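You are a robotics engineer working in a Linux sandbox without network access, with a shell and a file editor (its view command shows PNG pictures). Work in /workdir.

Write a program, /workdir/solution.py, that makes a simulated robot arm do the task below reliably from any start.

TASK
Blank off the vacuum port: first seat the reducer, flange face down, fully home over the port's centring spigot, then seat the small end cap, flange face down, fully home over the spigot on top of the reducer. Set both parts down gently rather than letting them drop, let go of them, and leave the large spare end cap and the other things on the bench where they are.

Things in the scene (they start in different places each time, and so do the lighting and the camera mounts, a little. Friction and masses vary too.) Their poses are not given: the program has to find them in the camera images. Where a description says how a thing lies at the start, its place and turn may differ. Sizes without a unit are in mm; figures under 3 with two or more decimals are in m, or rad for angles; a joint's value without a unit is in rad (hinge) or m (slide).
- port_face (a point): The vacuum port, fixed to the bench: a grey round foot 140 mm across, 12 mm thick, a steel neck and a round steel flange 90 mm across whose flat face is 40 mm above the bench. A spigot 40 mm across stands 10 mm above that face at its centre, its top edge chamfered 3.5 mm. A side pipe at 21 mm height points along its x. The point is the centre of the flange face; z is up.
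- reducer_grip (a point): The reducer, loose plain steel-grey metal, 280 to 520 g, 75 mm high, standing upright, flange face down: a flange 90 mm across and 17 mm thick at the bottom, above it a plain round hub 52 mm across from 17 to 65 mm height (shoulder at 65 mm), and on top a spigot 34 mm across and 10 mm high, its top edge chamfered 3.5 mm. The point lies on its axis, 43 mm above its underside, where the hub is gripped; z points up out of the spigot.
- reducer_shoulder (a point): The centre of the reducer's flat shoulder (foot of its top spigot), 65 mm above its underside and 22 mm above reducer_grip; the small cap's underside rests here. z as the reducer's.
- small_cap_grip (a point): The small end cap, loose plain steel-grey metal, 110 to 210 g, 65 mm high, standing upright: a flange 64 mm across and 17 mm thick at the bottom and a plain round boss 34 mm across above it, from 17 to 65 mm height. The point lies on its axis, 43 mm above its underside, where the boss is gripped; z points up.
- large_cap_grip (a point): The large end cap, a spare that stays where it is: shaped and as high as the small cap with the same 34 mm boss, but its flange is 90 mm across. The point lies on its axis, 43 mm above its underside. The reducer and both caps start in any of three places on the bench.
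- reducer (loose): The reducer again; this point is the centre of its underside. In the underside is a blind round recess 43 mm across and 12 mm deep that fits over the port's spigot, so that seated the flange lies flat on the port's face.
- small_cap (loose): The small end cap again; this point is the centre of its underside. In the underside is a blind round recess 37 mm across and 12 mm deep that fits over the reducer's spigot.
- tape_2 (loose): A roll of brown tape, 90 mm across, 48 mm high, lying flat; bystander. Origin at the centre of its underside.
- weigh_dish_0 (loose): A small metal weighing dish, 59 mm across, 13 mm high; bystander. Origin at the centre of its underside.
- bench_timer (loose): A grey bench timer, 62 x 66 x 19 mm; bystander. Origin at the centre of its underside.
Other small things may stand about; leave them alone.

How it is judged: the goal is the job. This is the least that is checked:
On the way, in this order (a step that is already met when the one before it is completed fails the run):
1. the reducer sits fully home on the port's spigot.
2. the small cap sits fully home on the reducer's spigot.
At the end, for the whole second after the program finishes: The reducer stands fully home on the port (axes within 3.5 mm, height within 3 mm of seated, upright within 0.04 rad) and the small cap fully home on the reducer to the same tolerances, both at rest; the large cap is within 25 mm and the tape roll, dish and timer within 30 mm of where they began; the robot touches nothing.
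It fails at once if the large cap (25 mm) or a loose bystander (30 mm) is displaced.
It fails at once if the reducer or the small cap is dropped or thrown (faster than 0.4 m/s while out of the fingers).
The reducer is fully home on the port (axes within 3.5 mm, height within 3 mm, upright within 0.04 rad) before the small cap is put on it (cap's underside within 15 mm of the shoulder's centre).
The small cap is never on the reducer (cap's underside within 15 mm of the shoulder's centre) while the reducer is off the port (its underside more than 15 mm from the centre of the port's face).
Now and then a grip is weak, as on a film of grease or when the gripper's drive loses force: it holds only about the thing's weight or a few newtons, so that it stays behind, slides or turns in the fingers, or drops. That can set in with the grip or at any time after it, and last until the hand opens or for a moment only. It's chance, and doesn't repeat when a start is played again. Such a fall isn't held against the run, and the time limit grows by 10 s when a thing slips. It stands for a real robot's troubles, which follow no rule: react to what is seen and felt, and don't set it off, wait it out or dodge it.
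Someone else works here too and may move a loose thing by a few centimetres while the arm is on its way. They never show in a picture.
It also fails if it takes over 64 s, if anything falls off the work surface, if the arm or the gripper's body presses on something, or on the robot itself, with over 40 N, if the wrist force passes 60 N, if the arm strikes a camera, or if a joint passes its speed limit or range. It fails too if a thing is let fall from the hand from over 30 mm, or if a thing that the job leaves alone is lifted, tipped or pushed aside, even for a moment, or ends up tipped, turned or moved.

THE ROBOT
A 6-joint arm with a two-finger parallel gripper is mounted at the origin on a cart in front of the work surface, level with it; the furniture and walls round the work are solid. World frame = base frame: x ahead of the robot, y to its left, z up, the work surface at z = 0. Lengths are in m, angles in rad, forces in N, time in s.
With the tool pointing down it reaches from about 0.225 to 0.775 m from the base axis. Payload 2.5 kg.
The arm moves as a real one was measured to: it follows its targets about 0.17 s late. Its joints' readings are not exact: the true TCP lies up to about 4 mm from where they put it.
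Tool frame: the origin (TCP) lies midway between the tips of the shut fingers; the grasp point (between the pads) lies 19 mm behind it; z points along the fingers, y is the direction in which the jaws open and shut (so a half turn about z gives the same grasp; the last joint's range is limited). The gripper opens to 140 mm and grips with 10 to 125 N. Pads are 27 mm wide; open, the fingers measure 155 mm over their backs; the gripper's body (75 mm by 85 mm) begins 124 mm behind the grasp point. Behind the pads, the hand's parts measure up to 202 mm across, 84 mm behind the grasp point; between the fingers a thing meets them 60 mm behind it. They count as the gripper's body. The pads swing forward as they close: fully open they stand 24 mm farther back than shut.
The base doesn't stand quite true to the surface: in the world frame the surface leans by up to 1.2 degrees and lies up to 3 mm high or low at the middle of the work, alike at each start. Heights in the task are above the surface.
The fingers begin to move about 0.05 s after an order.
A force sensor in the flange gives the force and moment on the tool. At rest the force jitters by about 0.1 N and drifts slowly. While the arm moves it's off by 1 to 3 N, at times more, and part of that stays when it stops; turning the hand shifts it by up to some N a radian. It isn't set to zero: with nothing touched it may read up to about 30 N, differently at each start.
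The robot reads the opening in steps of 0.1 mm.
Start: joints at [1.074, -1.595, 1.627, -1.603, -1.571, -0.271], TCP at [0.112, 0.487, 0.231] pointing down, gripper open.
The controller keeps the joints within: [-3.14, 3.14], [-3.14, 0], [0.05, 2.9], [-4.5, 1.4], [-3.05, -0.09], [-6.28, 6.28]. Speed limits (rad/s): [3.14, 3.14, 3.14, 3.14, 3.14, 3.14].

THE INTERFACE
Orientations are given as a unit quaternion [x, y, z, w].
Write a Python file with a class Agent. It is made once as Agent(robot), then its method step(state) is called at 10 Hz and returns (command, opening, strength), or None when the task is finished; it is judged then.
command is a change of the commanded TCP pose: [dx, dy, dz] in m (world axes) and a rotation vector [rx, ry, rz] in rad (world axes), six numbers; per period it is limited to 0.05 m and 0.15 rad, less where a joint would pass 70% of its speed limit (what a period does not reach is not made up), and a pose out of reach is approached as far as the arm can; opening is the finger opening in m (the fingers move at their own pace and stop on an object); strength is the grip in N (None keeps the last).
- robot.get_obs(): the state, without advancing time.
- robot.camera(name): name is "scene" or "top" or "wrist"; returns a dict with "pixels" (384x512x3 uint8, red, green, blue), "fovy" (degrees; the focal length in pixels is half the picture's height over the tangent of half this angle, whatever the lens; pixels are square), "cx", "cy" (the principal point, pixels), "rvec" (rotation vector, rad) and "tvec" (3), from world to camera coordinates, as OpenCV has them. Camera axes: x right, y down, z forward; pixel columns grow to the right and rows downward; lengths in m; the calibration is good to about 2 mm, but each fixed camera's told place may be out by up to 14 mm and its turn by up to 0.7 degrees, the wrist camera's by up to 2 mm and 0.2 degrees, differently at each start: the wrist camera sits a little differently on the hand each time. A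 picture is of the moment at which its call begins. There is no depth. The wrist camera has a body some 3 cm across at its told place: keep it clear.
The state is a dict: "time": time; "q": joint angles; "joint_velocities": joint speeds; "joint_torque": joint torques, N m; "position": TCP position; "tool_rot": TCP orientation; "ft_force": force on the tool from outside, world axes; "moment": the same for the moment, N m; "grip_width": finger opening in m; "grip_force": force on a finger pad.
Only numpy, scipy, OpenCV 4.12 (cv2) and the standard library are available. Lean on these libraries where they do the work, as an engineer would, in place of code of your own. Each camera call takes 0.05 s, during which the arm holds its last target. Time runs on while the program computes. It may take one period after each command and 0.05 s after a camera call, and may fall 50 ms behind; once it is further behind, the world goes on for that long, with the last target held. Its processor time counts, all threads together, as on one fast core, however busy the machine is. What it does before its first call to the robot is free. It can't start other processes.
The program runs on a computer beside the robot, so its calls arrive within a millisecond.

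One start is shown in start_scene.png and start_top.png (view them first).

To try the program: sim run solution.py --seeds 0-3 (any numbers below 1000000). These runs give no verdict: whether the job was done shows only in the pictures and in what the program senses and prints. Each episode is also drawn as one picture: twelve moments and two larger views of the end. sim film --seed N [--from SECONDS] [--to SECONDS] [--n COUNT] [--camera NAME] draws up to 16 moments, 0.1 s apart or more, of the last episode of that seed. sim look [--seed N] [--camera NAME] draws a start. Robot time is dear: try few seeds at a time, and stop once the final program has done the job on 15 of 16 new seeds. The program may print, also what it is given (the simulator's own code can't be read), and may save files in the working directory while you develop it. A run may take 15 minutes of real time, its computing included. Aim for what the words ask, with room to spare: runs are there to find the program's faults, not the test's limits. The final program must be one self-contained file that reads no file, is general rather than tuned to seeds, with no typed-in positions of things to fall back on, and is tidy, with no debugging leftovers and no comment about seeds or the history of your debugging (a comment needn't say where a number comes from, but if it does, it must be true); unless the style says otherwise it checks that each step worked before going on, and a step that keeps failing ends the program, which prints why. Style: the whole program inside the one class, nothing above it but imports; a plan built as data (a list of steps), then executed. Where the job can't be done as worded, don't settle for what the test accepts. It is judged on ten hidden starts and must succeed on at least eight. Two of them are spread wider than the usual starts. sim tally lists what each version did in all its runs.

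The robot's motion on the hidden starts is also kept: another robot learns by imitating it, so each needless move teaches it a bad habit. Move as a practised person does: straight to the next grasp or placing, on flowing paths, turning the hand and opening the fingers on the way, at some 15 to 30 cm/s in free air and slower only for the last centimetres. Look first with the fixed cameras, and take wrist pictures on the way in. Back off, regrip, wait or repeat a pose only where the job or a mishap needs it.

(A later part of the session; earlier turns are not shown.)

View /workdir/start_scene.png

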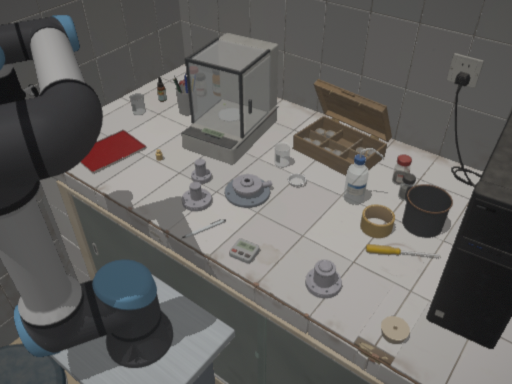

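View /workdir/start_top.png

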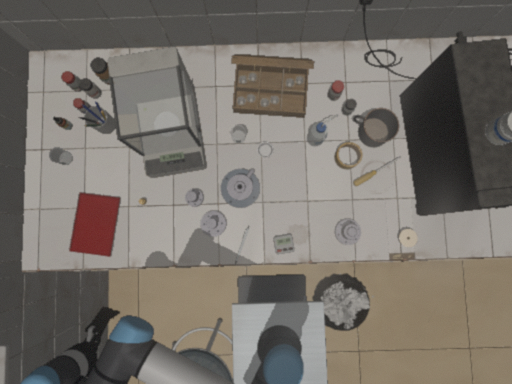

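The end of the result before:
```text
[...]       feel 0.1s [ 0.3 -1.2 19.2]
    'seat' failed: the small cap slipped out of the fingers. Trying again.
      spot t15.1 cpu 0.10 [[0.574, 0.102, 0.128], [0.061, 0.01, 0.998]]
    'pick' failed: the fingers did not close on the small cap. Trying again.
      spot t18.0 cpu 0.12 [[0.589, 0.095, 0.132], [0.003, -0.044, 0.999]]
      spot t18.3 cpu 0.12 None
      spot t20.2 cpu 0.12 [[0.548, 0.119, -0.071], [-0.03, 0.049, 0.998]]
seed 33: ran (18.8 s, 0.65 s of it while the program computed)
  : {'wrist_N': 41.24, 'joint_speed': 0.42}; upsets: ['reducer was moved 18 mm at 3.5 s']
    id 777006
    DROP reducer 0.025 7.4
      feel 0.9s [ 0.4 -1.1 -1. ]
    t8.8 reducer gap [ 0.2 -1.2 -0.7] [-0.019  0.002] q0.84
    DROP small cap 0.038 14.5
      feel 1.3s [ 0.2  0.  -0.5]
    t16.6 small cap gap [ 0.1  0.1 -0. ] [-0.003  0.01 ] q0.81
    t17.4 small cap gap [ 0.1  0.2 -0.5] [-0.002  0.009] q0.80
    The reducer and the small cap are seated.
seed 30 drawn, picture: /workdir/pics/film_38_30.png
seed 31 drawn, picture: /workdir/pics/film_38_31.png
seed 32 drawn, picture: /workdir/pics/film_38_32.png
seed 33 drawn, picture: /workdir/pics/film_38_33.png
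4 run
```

```bash
cd /workdir; sim film --seed 30 --from 6.1 --to 9 --n 12 --camera wrist;  sim film --seed 32 --from 14.4 --to 21.7 --n 16 --camera wrist; awk '/^6.0/,/^12/' data/log_777351.txt | head -90;echo; awk '/^14.3/,/^18.4/' data/log_776626.txt | grep -v "fit red"; for i in 776644 777006; do grep " p " data/log_$i.txt | awk '$1>7.3&&$1<9.0'; done
```

```text
picture: /workdir/pics/part_0_30.png
picture: /workdir/pics/part_1_32.png
6.01 p 581.2 62.9 118.0 c 601.1 -23.9 119.0 yaw 0.22 F 1.7 -3.8 2.5 w 49.5 g 40.2
      fit reducer q0.82 v0.81  590.9 23.1 92.8  ax -0.012 -0.004 held 0.3 -0.8 25.7
      fit reducer q0.82 v0.81  590.9 23.1 92.8  ax -0.012 -0.004 held 0.3 -0.8 25.7
      fit port q0.47 v0.90  613.0 -71.7 -4.5  ax -0.025 -0.012
6.16 p 590.8 22.3 118.4 c 607.0 -50.5 111.8 yaw 0.27 F 2.8 -4.2 1.6 w 49.5 g 40.2
      fit reducer q0.64 v0.85  599.4 -13.9 89.6  ax -0.009 -0.002 held 0.1 -0.5 28.7
      fit reducer q0.64 v0.85  599.4 -13.9 89.4  ax -0.009 -0.002 held 0.1 -0.5 28.8
      fit port q0.60 v0.66  612.6 -71.5 -4.5  ax -0.006 -0.048
6.31 p 599.4 -14.4 118.2 c 611.0 -67.8 99.0 yaw 0.30 F 2.5 -4.4 6.7 w 54.2 g 0.0
      fit reducer q0.13 v0.83  606.5 -43.0 92.8  ax 0.004 0.011 held 0.7 0.2 19.9
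      fit reducer q0.12 v0.87  609.7 -38.1 90.4  ax 0.035 0.039 held 5.0 -3.8 22.3
      fit port q0.66 v0.43  612.4 -71.0 -4.7  ax -0.018 -0.033
6.46 p 605.8 -43.0 112.7 c 612.2 -73.3 84.4 yaw 0.30 F 2.9 -3.2 7.7 w 54.5 g 0.0
      fit reducer q0.11 v0.78  614.9 -64.2 85.0  ax -0.020 0.028 held 4.2 3.2 16.5
      fit reducer q0.22 v0.86  615.7 -67.1 45.4  ax 0.021 0.022 held 4.2 6.2 56.1
      fit port q0.63 v0.39  613.1 -68.6 4.2  ax -0.017 -0.049
6.61 p 609.9 -62.3 101.5 c 612.3 -73.9 77.3 yaw 0.30 F 2.5 -4.2 6.8 w 44.5 g 0.0
FEEL
END
6.76 p 611.6 -70.9 88.2 c 612.3 -73.9 77.3 yaw 0.30 F 2.5 -6.1 6.5 w 7.2 g 0.0
6.86 p 612.0 -72.9 81.7 c 612.3 -73.9 77.3 yaw 0.30 F 2.4 -5.2 5.7 w 10.2 g 0.0
      fit port q0.69 v0.84  612.1 -70.4 -4.4  ax -0.024 -0.002
      fit reducer q0.23 v0.91  690.5 -271.3 0.1  ax 0.011 0.050
      fit reducer q0.42 v0.77  609.5 -68.9 14.7  ax 0.069 -0.099
      fit reducer q0.40 v0.74  612.1 -70.4 19.9  ax -0.044 -0.000
      fit reducer q0.32 v0.74  696.6 -274.0 22.9  ax -0.031 0.111
      fit reducer q0.34 v0.93  737.9 -190.9 -8.9  ax 0.053 -0.159
6.96 p 612.1 -73.6 78.7 c 612.3 -73.9 82.3 yaw 0.30 F 2.4 -4.3 6.7 w 35.1 g 0.0
7.30 p 612.2 -73.8 77.7 c 612.3 -73.9 92.3 yaw 0.30 F 2.4 -4.3 6.4 w 84.0 g 0.0
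7.40 p 612.1 -73.8 80.8 c 612.3 -73.9 107.3 yaw 0.30 F 2.9 -4.6 6.5 w 84.0 g 0.0
7.50 p 612.2 -73.8 88.2 c 612.3 -73.9 127.3 yaw 0.30 F 3.5 -5.0 4.8 w 84.0 g 0.0
7.60 p 612.3 -73.9 100.4 c 612.3 -73.9 152.3 yaw 0.30 F 1.6 -4.6 5.4 w 84.0 g 0.0
7.70 p 612.4 -73.9 117.5 c 612.3 -73.9 180.3 yaw 0.30 F 2.3 -5.2 3.6 w 84.0 g 0.0
7.80 p 612.7 -74.0 139.5 c 612.3 -73.9 207.4 yaw 0.30 F 3.8 -4.4 5.4 w 84.0 g 0.0
7.90 p 612.9 -74.1 165.1 c 611.0 -73.9 231.3 yaw 0.32 F 2.2 -4.7 5.6 w 84.0 g 0.0
8.00 p 613.0 -74.2 191.7 c 603.5 -73.9 250.5 yaw 0.34 F 1.7 -4.5 6.0 w 84.0 g 0.0
8.10 p 611.8 -74.2 216.7 c 588.6 -73.9 259.4 yaw 0.36 F 3.4 -4.5 6.6 w 84.0 g 0.0
8.20 p 606.4 -74.2 237.6 c 574.2 -73.9 260.0 yaw 0.38 F 3.4 -5.3 9.2 w 84.0 g 0.0
8.30 p 595.6 -74.1 251.2 c 562.9 -73.9 260.0 yaw 0.39 F 3.3 -4.5 7.3 w 84.0 g 0.0
8.40 p 582.4 -74.1 257.3 c 555.1 -73.9 260.0 yaw 0.40 F 2.6 -4.6 6.6 w 84.0 g 0.0
8.50 p 570.3 -74.0 259.4 c 552.3 -73.9 260.0 yaw 0.40 F 2.5 -4.3 6.3 w 84.0 g 0.0
8.60 p 560.9 -73.9 260.0 c 552.3 -73.9 260.0 yaw 0.40 F 2.6 -4.6 6.8 w 84.0 g 0.0
8.70 p 555.5 -73.9 260.1 c 552.3 -73.9 260.0 yaw 0.40 F 2.8 -4.9 6.6 w 84.0 g 0.0
      fit port q0.77 v0.95  612.9 -68.4 -3.3  ax -0.014 -0.019
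      fit reducer q0.52 v0.99  611.3 -68.2 17.3  ax 0.068 -0.072
      fit reducer q0.45 v0.95  614.0 -69.0 20.3  ax -0.157 -0.007
      fit reducer q0.31 v0.87  694.7 -261.9 32.1  ax 0.094 0.052
      fit reducer q0.33 v0.86  694.7 -262.9 30.4  ax 0.111 0.055
      fit reducer q0.29 v0.96  740.4 -149.0 13.6  ax 0.074 -0.223
      fit reducer q0.39 v0.93  693.4 -253.0 49.1  ax -0.180 0.306
      fit reducer q0.33 v0.84  691.7 -253.8 42.8  ax 0.188 -0.029
      fit reducer q0.34 v0.91  687.0 -254.6 43.7  ax 0.364 0.175
      fit reducer q0.35 v0.87  688.0 -252.1 43.6  ax 0.319 -0.005
      fit reducer q0.31 v1.00  692.7 -229.1 26.1  ax -0.299 -0.106
      fit reducer q0.39 v1.00  609.1 110.7 -8.6  ax -0.255 0.936
      fit reducer q0.46 v0.91  695.9 -240.7 52.9  ax -0.059 -0.896
      fit reducer q0.50 v0.39  810.8 -392.6 -210.7  ax 0.370 -0.803
      fit reducer q0.00 v0.00  293.3 94.1 44.3  ax -0.547 0.752
      fit reducer q0.00 v0.00  210.3 17.1 44.3  ax -0.752 0.547
8.80 p 553.3 -73.9 260.1 c 552.3 -68.9 260.0 yaw 0.39 F 2.4 -4.7 6.7 w 84.0 g 0.0
11.02 p 552.3 -73.4 260.0 c 552.3 -58.9 260.0 yaw 0.38 F 3.6 -5.4 6.1 w 84.0 g 0.0
11.12 p 552.3 -70.3 260.0 c 552.3 -43.9 260.0 yaw 0.36 F 1.7 -5.7 5.9 w 84.0 g 0.0
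11.22 p 552.3 -62.9 260.0 c 552.3 -23.9 260.0 yaw 0.33 F 3.0 -5.7 6.7 w 84.0 g 0.0
11.32 p 552.4 -50.6 260.0 c 552.3 0.2 260.0 yaw 0.29 F 2.7 -6.3 6.6 w 84.0 g 0.0
11.42 p 552.6 -33.5 260.0 c 552.3 21.2 260.0 yaw 0.26 F 2.0 -5.9 8.1 w 84.0 g 0.0
11.52 p 552.7 -12.5 260.0 c 552.3 39.0 260.0 yaw 0.24 F 2.1 -4.8 6.4 w 84.0 g 0.0
11.62 p 552.7 8.7 260.0 c 552.3 53.7 260.0 yaw 0.22 F 3.8 -4.3 7.2 w 84.0 g 0.0
11.72 p 552.6 27.8 260.0 c 552.3 65.0 260.0 yaw 0.20 F 3.3 -3.7 7.0 w 84.0 g 0.0
11.82 p 552.5 44.1 260.0 c 552.3 73.1 260.0 yaw 0.20 F 1.9 -4.3 7.5 w 84.0 g 0.0
11.92 p 552.5 57.3 260.0 c 552.3 76.1 260.0 yaw 0.20 F 1.1 -4.4 5.8 w 84.0 g 0.0
12.02 p 552.4 67.1 260.0 c 552.3 76.1 260.0 yaw 0.20 F 2.4 -4.5 6.2 w 84.0 g 0.0

14.30 p 556.0 3.8 171.0 c 555.3 72.8 180.6 yaw 0.48 F 1.9 -2.6 0.7 w 31.0 g 44.9
      fit small cap q0.86 v0.67  554.4 34.9 147.8  ax 0.018 0.013 held -1.7 -1.2 31.4
      fit small cap q0.86 v0.67  554.4 34.9 147.8  ax 0.018 0.013 held -1.7 -1.2 31.4
14.45 p 556.4 35.0 179.2 c 554.5 93.2 170.3 yaw 0.40 F 1.2 -3.2 3.7 w 31.0 g 44.9
      fit small cap q0.71 v0.71  554.5 65.4 150.3  ax 0.037 0.006 held -1.0 -1.2 29.4
      fit small cap q0.71 v0.71  554.9 65.5 152.6  ax 0.040 0.011 held -0.6 -1.1 27.1
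14.60 p 555.9 64.8 179.7 c 554.0 100.2 156.1 yaw 0.40 F 1.5 -1.5 5.2 w 35.8 g 0.0
      fit small cap q0.20 v0.73  551.6 90.2 141.2  ax 0.043 -0.075 held -1.7 -4.5 30.7
      fit small cap q0.30 v0.87  555.6 84.2 99.0  ax -0.045 0.046 held -0.6 2.6 72.8
14.75 p 555.0 86.8 171.8 c 553.5 100.8 149.1 yaw 0.40 F 1.3 -0.3 5.3 w 36.0 g 0.0
FEEL
14.90 p 554.2 97.2 159.6 c 553.5 100.8 147.1 yaw 0.40 F 1.0 -1.3 4.3 w 26.1 g 0.0
END
15.00 p 553.8 99.6 153.3 c 553.5 100.8 147.1 yaw 0.40 F 1.3 -0.8 3.6 w 1.9 g 0.0
      fit small cap q0.57 v0.89  574.4 101.9 127.5  ax 0.061 0.010
      fit small cap q0.37 v0.55  527.4 105.6 60.7  ax 0.000 -0.090
      fit small cap q0.30 v1.00  693.2 16.5 -47.9  ax -0.124 0.084
      fit small cap q0.44 v1.00  686.8 14.8 -65.5  ax -0.097 -0.053
      fit small cap q0.00 v0.00  407.5 46.8 -5.9  ax 0.000 0.000
15.10 p 553.6 100.5 149.4 c 553.5 100.8 147.1 yaw 0.40 F 0.8 -1.2 4.7 w 10.0 g 0.0
      fit small cap q0.56 v0.96  574.2 102.2 125.8  ax 0.060 0.005
      fit small cap q0.58 v0.96  574.3 102.1 126.0  ax 0.059 0.008
15.33 p 553.5 100.8 147.3 c 553.5 100.8 158.4 yaw 0.40 F 1.2 -0.8 4.7 w 65.3 g 0.0
      fit small cap q0.55 v0.96  574.2 102.2 126.1  ax 0.059 0.004
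15.53 p 553.3 100.8 148.0 c 553.5 100.8 180.9 yaw 0.40 F 1.5 -1.3 2.8 w 66.0 g 0.0
      fit small cap q0.60 v0.98  574.4 102.1 130.3  ax 0.059 0.008
15.68 p 553.4 100.8 157.2 c 554.7 100.9 214.6 yaw 0.32 F 1.5 -0.8 1.2 w 66.0 g 0.0
      fit small cap q0.61 v0.99  574.8 101.8 137.8  ax 0.056 0.011
15.83 p 553.6 100.8 177.1 c 568.4 101.9 253.1 yaw 0.20 F 0.9 -0.4 2.8 w 66.0 g 0.0
      fit small cap q0.62 v1.00  576.5 100.9 147.1  ax 0.054 0.004
15.98 p 556.1 101.0 207.8 c 579.2 101.5 235.4 yaw 0.15 F -0.7 -1.2 2.9 w 66.0 g 0.0
      fit small cap q0.59 v1.00  580.6 99.0 155.4  ax 0.057 -0.001
16.13 p 567.1 101.6 240.6 c 581.9 99.7 216.2 yaw 0.15 F 1.2 -1.7 7.4 w 66.0 g 0.0
      fit small cap q0.61 v1.00  583.7 97.2 153.1  ax 0.064 0.001
16.28 p 576.4 101.3 236.5 c 584.8 97.9 196.5 yaw 0.15 F 1.6 -0.8 6.5 w 66.0 g 0.0
      fit small cap q0.56 v0.98  584.8 96.2 147.5  ax 0.072 -0.000
16.43 p 581.0 100.0 220.0 c 586.1 96.7 179.5 yaw 0.15 F 1.5 -1.3 6.2 w 66.0 g 0.0
      fit small cap q0.58 v0.98  585.7 95.5 140.6  ax 0.083 -0.003
16.58 p 584.0 98.4 201.2 c 587.3 95.9 170.3 yaw 0.15 F 1.1 -0.9 5.1 w 66.0 g 0.0
16.73 p 585.7 97.1 184.2 c 587.3 95.9 170.3 yaw 0.15 F 0.2 -1.9 4.4 w 66.0 g 0.0
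16.83 p 586.6 96.4 176.1 c 587.3 95.9 170.3 yaw 0.15 F 1.3 -0.3 4.1 w 66.0 g 0.0
16.93 p 587.0 96.0 172.1 c 587.3 95.9 170.3 yaw 0.15 F 1.3 -0.4 4.4 w 66.0 g 0.0
17.03 p 587.2 95.9 170.8 c 587.3 95.9 170.3 yaw 0.15 F 1.5 -0.6 4.3 w 56.1 g 0.0
17.13 p 587.2 95.9 170.5 c 587.3 95.9 170.3 yaw 0.15 F 1.5 -0.3 4.6 w 31.1 g 0.0
17.23 p 587.2 95.9 170.4 c 587.3 95.9 170.3 yaw 0.15 F 1.7 -0.7 4.7 w 6.2 g 0.0
17.33 p 587.2 95.9 170.4 c 587.3 95.9 170.3 yaw 0.15 F 1.5 -0.7 4.3 w 0.0 g 0.0
17.43 p 587.3 95.9 170.3 c 587.3 95.9 170.3 yaw 0.15 F 1.6 -0.9 4.3 w 0.0 g 0.0
17.53 p 587.3 95.9 170.3 c 587.3 95.9 170.3 yaw 0.15 F 1.6 -0.5 4.7 w 0.0 g 0.0
17.63 p 587.3 95.9 170.3 c 587.3 95.9 170.3 yaw 0.15 F 1.7 -0.6 4.8 w 0.0 g 0.0
17.73 p 587.3 95.9 170.3 c 587.3 95.9 170.3 yaw 0.15 F 1.4 -0.9 4.3 w 0.0 g 0.0
17.83 p 587.3 95.9 170.3 c 587.3 95.9 170.3 yaw 0.15 F 1.4 -1.0 4.1 w 0.0 g 0.0
17.93 p 587.3 95.9 170.3 c 587.3 95.9 170.3 yaw 0.15 F 1.6 -1.2 4.3 w 0.0 g 0.0
      fit small cap q0.38 v1.00  677.9 0.8 -155.6  ax 0.082 0.366
      fit small cap q0.39 v1.00  751.1 133.9 -64.6  ax -0.012 0.177
      fit small cap q0.64 v0.79  589.3 95.2 131.5  ax 0.003 -0.044
      fit small cap q0.28 v1.00  719.9 -131.6 7.4  ax -0.174 -0.079
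      fit small cap q0.35 v0.44  477.1 40.4 4.6  ax -0.001 -0.069
18.03 p 587.3 95.9 170.3 c 587.3 95.9 170.3 yaw 0.15 F 1.5 -0.7 4.5 w 9.9 g 0.0
      fit small cap q0.54 v0.96  591.4 94.0 137.1  ax -0.026 -0.024
      fit small cap q0.55 v0.96  587.8 95.1 130.2  ax 0.105 -0.013
      fit small cap q0.42 v1.00  680.6 -0.8 -146.8  ax -0.035 0.427
      fit small cap q0.39 v1.00  750.8 133.8 -63.1  ax -0.012 0.170
      fit small cap q0.37 v1.00  537.3 97.3 34.5  ax 0.049 0.047
      fit small cap q0.25 v1.00  720.2 -136.7 1.3  ax -0.187 -0.027
18.29 p 587.3 95.9 170.3 c 587.3 95.9 175.3 yaw 0.15 F 1.7 -0.3 4.2 w 65.9 g 0.0
18.59 p 587.2 95.9 170.7 c 587.3 95.9 185.3 yaw 0.15 F 2.0 -0.8 4.1 w 66.0 g 0.0
18.69 p 587.1 95.9 173.8 c 587.3 95.9 200.3 yaw 0.15 F 1.5 -1.0 3.0 w 66.0 g 0.0
18.79 p 587.2 95.9 181.3 c 587.1 95.9 220.3 yaw 0.09 F 1.9 -1.1 4.2 w 66.0 g 0.0
18.89 p 587.3 95.9 193.5 c 586.4 95.9 228.6 yaw 0.00 F 1.9 -0.7 3.2 w 66.0 g 0.0
18.99 p 587.4 95.9 209.4 c 584.9 95.9 236.7 yaw -0.09 F 2.0 -0.7 3.2 w 66.0 g 0.0
19.09 p 586.9 95.9 221.9 c 582.1 95.9 244.4 yaw -0.18 F 1.4 -1.0 3.8 w 66.0 g 0.0
19.19 p 585.6 95.8 231.3 c 577.7 95.9 251.3 yaw -0.27 F 2.6 -0.9 4.6 w 66.0 g 0.0
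19.29 p 583.3 95.8 239.6 c 571.4 95.9 256.6 yaw -0.36 F 1.5 -1.2 3.6 w 66.0 g 0.0
19.39 p 579.7 95.8 247.0 c 563.7 95.9 259.3 yaw -0.45 F 3.0 0.4 4.0 w 66.0 g 0.0
19.49 p 574.5 95.8 253.0 c 555.5 95.9 260.0 yaw -0.54 F 2.2 0.9 4.5 w 66.0 g 0.0
19.59 p 567.7 95.8 257.0 c 547.2 95.9 260.0 yaw -0.63 F 1.6 0.4 4.7 w 66.0 g 0.0
19.69 p 560.0 95.8 259.1 c 539.0 95.9 260.0 yaw -0.72 F 2.4 -0.0 3.7 w 66.0 g 0.0
19.79 p 551.9 95.9 259.8 c 530.7 95.9 260.0 yaw -0.80 F 0.7 -0.8 4.6 w 66.0 g 0.0
19.89 p 543.7 95.9 260.0 c 527.3 95.9 260.0 yaw -0.80 F 1.6 0.4 4.0 w 66.0 g 0.0
19.99 p 535.8 95.9 260.1 c 527.3 95.9 260.0 yaw -0.80 F 1.9 0.6 4.3 w 66.0 g 0.0
20.09 p 530.5 95.9 260.2 c 527.3 95.9 260.0 yaw -0.80 F 2.0 0.7 3.6 w 66.0 g 0.0
      fit small cap q0.56 v1.00  548.1 118.9 -71.1  ax -0.030 0.049
      fit small cap q0.36 v1.00  553.3 78.4 92.5  ax 0.062 0.087
      fit small cap q0.37 v1.00  420.2 -48.8 19.7  ax 0.118 -0.049
      fit small cap q0.40 v1.00  664.2 23.3 29.8  ax -0.099 0.020
      fit small cap q0.23 v0.80  515.4 190.5 117.5  ax -0.109 -0.170
20.19 p 528.3 95.9 260.2 c 527.3 95.9 260.0 yaw -0.80 F 1.7 0.9 4.3 w 66.0 g 0.0
      fit small cap q0.57 v1.00  549.1 119.3 -73.7  ax -0.034 0.051
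      fit small cap q0.57 v1.00  549.1 119.4 -74.5  ax -0.031 0.052
20.44 p 527.3 95.9 260.0 c 528.3 97.4 248.9 yaw -0.75 F 1.6 0.6 4.7 w 66.0 g 0.0
      fit small cap q0.58 v1.00  548.9 119.2 -71.9  ax -0.031 0.049
20.64 p 527.5 96.0 259.2 c 530.4 100.5 226.7 yaw -0.65 F 2.0 1.0 5.3 w 66.0 g 0.0
      fit small cap q0.54 v1.00  548.1 117.9 -64.8  ax -0.037 0.044
20.79 p 528.5 97.3 250.1 c 533.0 104.3 197.9 yaw -0.51 F 0.6 -0.1 5.5 w 66.0 g 0.0
      fit small cap q0.57 v1.00  545.8 116.1 -60.8  ax -0.035 0.042
20.94 p 530.4 99.9 230.7 c 535.0 107.4 169.7 yaw -0.37 F 0.4 0.4 5.5 w 66.0 g 0.0
      fit small cap q0.56 v1.00  543.4 112.7 -47.3  ax -0.040 0.027
21.09 p 532.9 103.4 204.1 c 536.5 108.4 146.7 yaw -0.23 F 1.4 0.7 5.8 w 66.0 g 0.0
      fit small cap q0.54 v1.00  540.6 109.5 -38.2  ax -0.042 0.019
21.24 p 534.9 106.5 176.5 c 536.4 107.8 131.2 yaw -0.11 F 0.9 0.2 6.0 w 66.0 g 0.0
      fit small cap q0.49 v1.00  538.5 105.7 -25.2  ax -0.031 0.019
21.39 p 536.2 107.9 152.8 c 537.9 109.6 105.9 yaw 0.02 F 0.6 -0.2 4.1 w 66.0 g 0.0
      fit small cap q0.46 v1.00  537.1 103.7 -21.8  ax -0.034 0.016
21.54 p 536.8 108.0 134.4 c 539.1 111.0 80.5 yaw 0.15 F 2.0 -1.3 5.9 w 66.0 g 0.0
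      fit small cap q0.29 v0.98  525.7 97.9 -33.7  ax -0.012 0.078
21.69 p 538.0 109.3 111.2 c 540.1 111.8 46.7 yaw 0.15 F 1.8 -0.1 4.8 w 66.0 g 0.0
7.32 p 502.9 -83.6 120.7 c 509.2 2.3 118.0 yaw 0.47 F -5.6 -6.3 -4.5 w 49.5 g 40.2
7.47 p 506.2 -42.3 119.9 c 511.3 28.3 109.2 yaw 0.38 F -5.6 -3.9 -3.7 w 49.5 g 40.2
7.62 p 508.9 -6.7 117.6 c 512.4 42.8 94.6 yaw 0.35 F -4.9 -4.7 -2.8 w 49.5 g 40.2
7.77 p 510.8 20.9 110.0 c 512.6 46.5 81.2 yaw 0.35 F -5.8 -4.1 -3.5 w 49.5 g 40.2
7.92 p 512.1 37.9 97.5 c 513.1 46.0 83.2 yaw 0.35 F -5.5 -3.8 1.5 w 54.2 g 0.0
8.07 p 512.4 44.7 85.5 c 513.1 46.0 81.2 yaw 0.35 F -6.0 -3.9 0.8 w 54.5 g 0.0
8.17 p 513.1 45.5 83.9 c 513.1 46.0 83.6 yaw 0.35 F -6.2 -3.8 13.4 w 48.6 g 39.4
8.27 p 514.0 45.6 83.8 c 512.9 45.9 83.6 yaw 0.35 F -10.5 -4.6 24.2 w 48.6 g 40.4
8.42 p 513.8 45.7 84.0 c 512.9 45.9 82.8 yaw 0.35 F -4.6 -5.4 6.8 w 48.6 g 39.1
8.52 p 513.7 45.8 84.0 c 512.9 45.9 82.0 yaw 0.35 F -4.2 -4.9 7.3 w 48.6 g 39.2
8.62 p 513.7 45.7 83.9 c 512.9 45.9 81.2 yaw 0.35 F -8.3 -4.6 16.1 w 48.6 g 39.8
8.72 p 513.8 45.7 83.8 c 512.6 45.9 83.5 yaw 0.35 F -11.7 -4.2 25.9 w 48.6 g 40.7
8.82 p 514.1 45.7 83.8 c 512.6 45.9 83.5 yaw 0.35 F -11.5 -4.1 26.8 w 48.6 g 40.7
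8.92 p 513.1 45.8 83.3 c 512.6 45.9 83.5 yaw 0.35 F -6.4 -4.4 0.6 w 58.5 g 0.0
7.40 p 615.6 34.7 110.6 c 623.1 58.4 81.2 yaw 0.25 F 0.2 0.3 3.1 w 49.5 g 40.1
7.55 p 620.5 50.1 97.7 c 623.3 58.4 78.7 yaw 0.25 F 1.5 1.0 6.3 w 54.2 g 0.0
7.70 p 622.4 56.6 85.2 c 623.3 58.4 76.7 yaw 0.25 F 1.6 -1.1 7.0 w 54.6 g 0.9
7.80 p 623.5 57.7 81.8 c 623.3 58.4 81.5 yaw 0.25 F -1.6 0.4 28.2 w 48.8 g 38.7
7.90 p 624.2 57.7 81.7 c 622.7 58.3 81.5 yaw 0.25 F -12.6 -2.9 45.6 w 48.8 g 40.3
8.05 p 624.0 57.7 82.1 c 622.8 58.2 80.7 yaw 0.25 F 0.6 -3.9 16.0 w 48.8 g 38.7
8.15 p 623.7 57.7 82.1 c 623.0 58.1 79.9 yaw 0.25 F 2.4 -2.9 14.3 w 48.7 g 39.0
8.25 p 623.7 57.7 82.1 c 623.1 58.1 79.1 yaw 0.25 F 0.4 -3.0 19.9 w 48.7 g 39.3
8.35 p 623.8 57.7 81.9 c 623.0 58.0 78.3 yaw 0.25 F -4.5 -2.3 29.6 w 48.7 g 40.1
8.45 p 624.0 57.6 81.8 c 622.6 58.0 81.5 yaw 0.25 F -7.9 -1.9 37.6 w 48.7 g 40.8
8.55 p 624.0 57.6 81.8 c 622.6 58.0 81.5 yaw 0.25 F -7.0 -1.8 36.1 w 48.7 g 40.8
8.65 p 623.1 57.8 81.3 c 622.6 58.0 81.5 yaw 0.25 F 1.8 -0.5 5.2 w 58.7 g 0.0
8.75 p 622.7 58.0 81.2 c 622.6 58.0 86.5 yaw 0.25 F 1.7 -0.6 5.8 w 82.6 g 0.0
8.90 p 622.5 58.0 81.8 c 622.6 58.0 96.5 yaw 0.25 F 1.7 -0.5 5.1 w 84.0 g 0.0
```

View /workdir/pics/part_0_30.png

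View /workdir/pics/part_1_32.png

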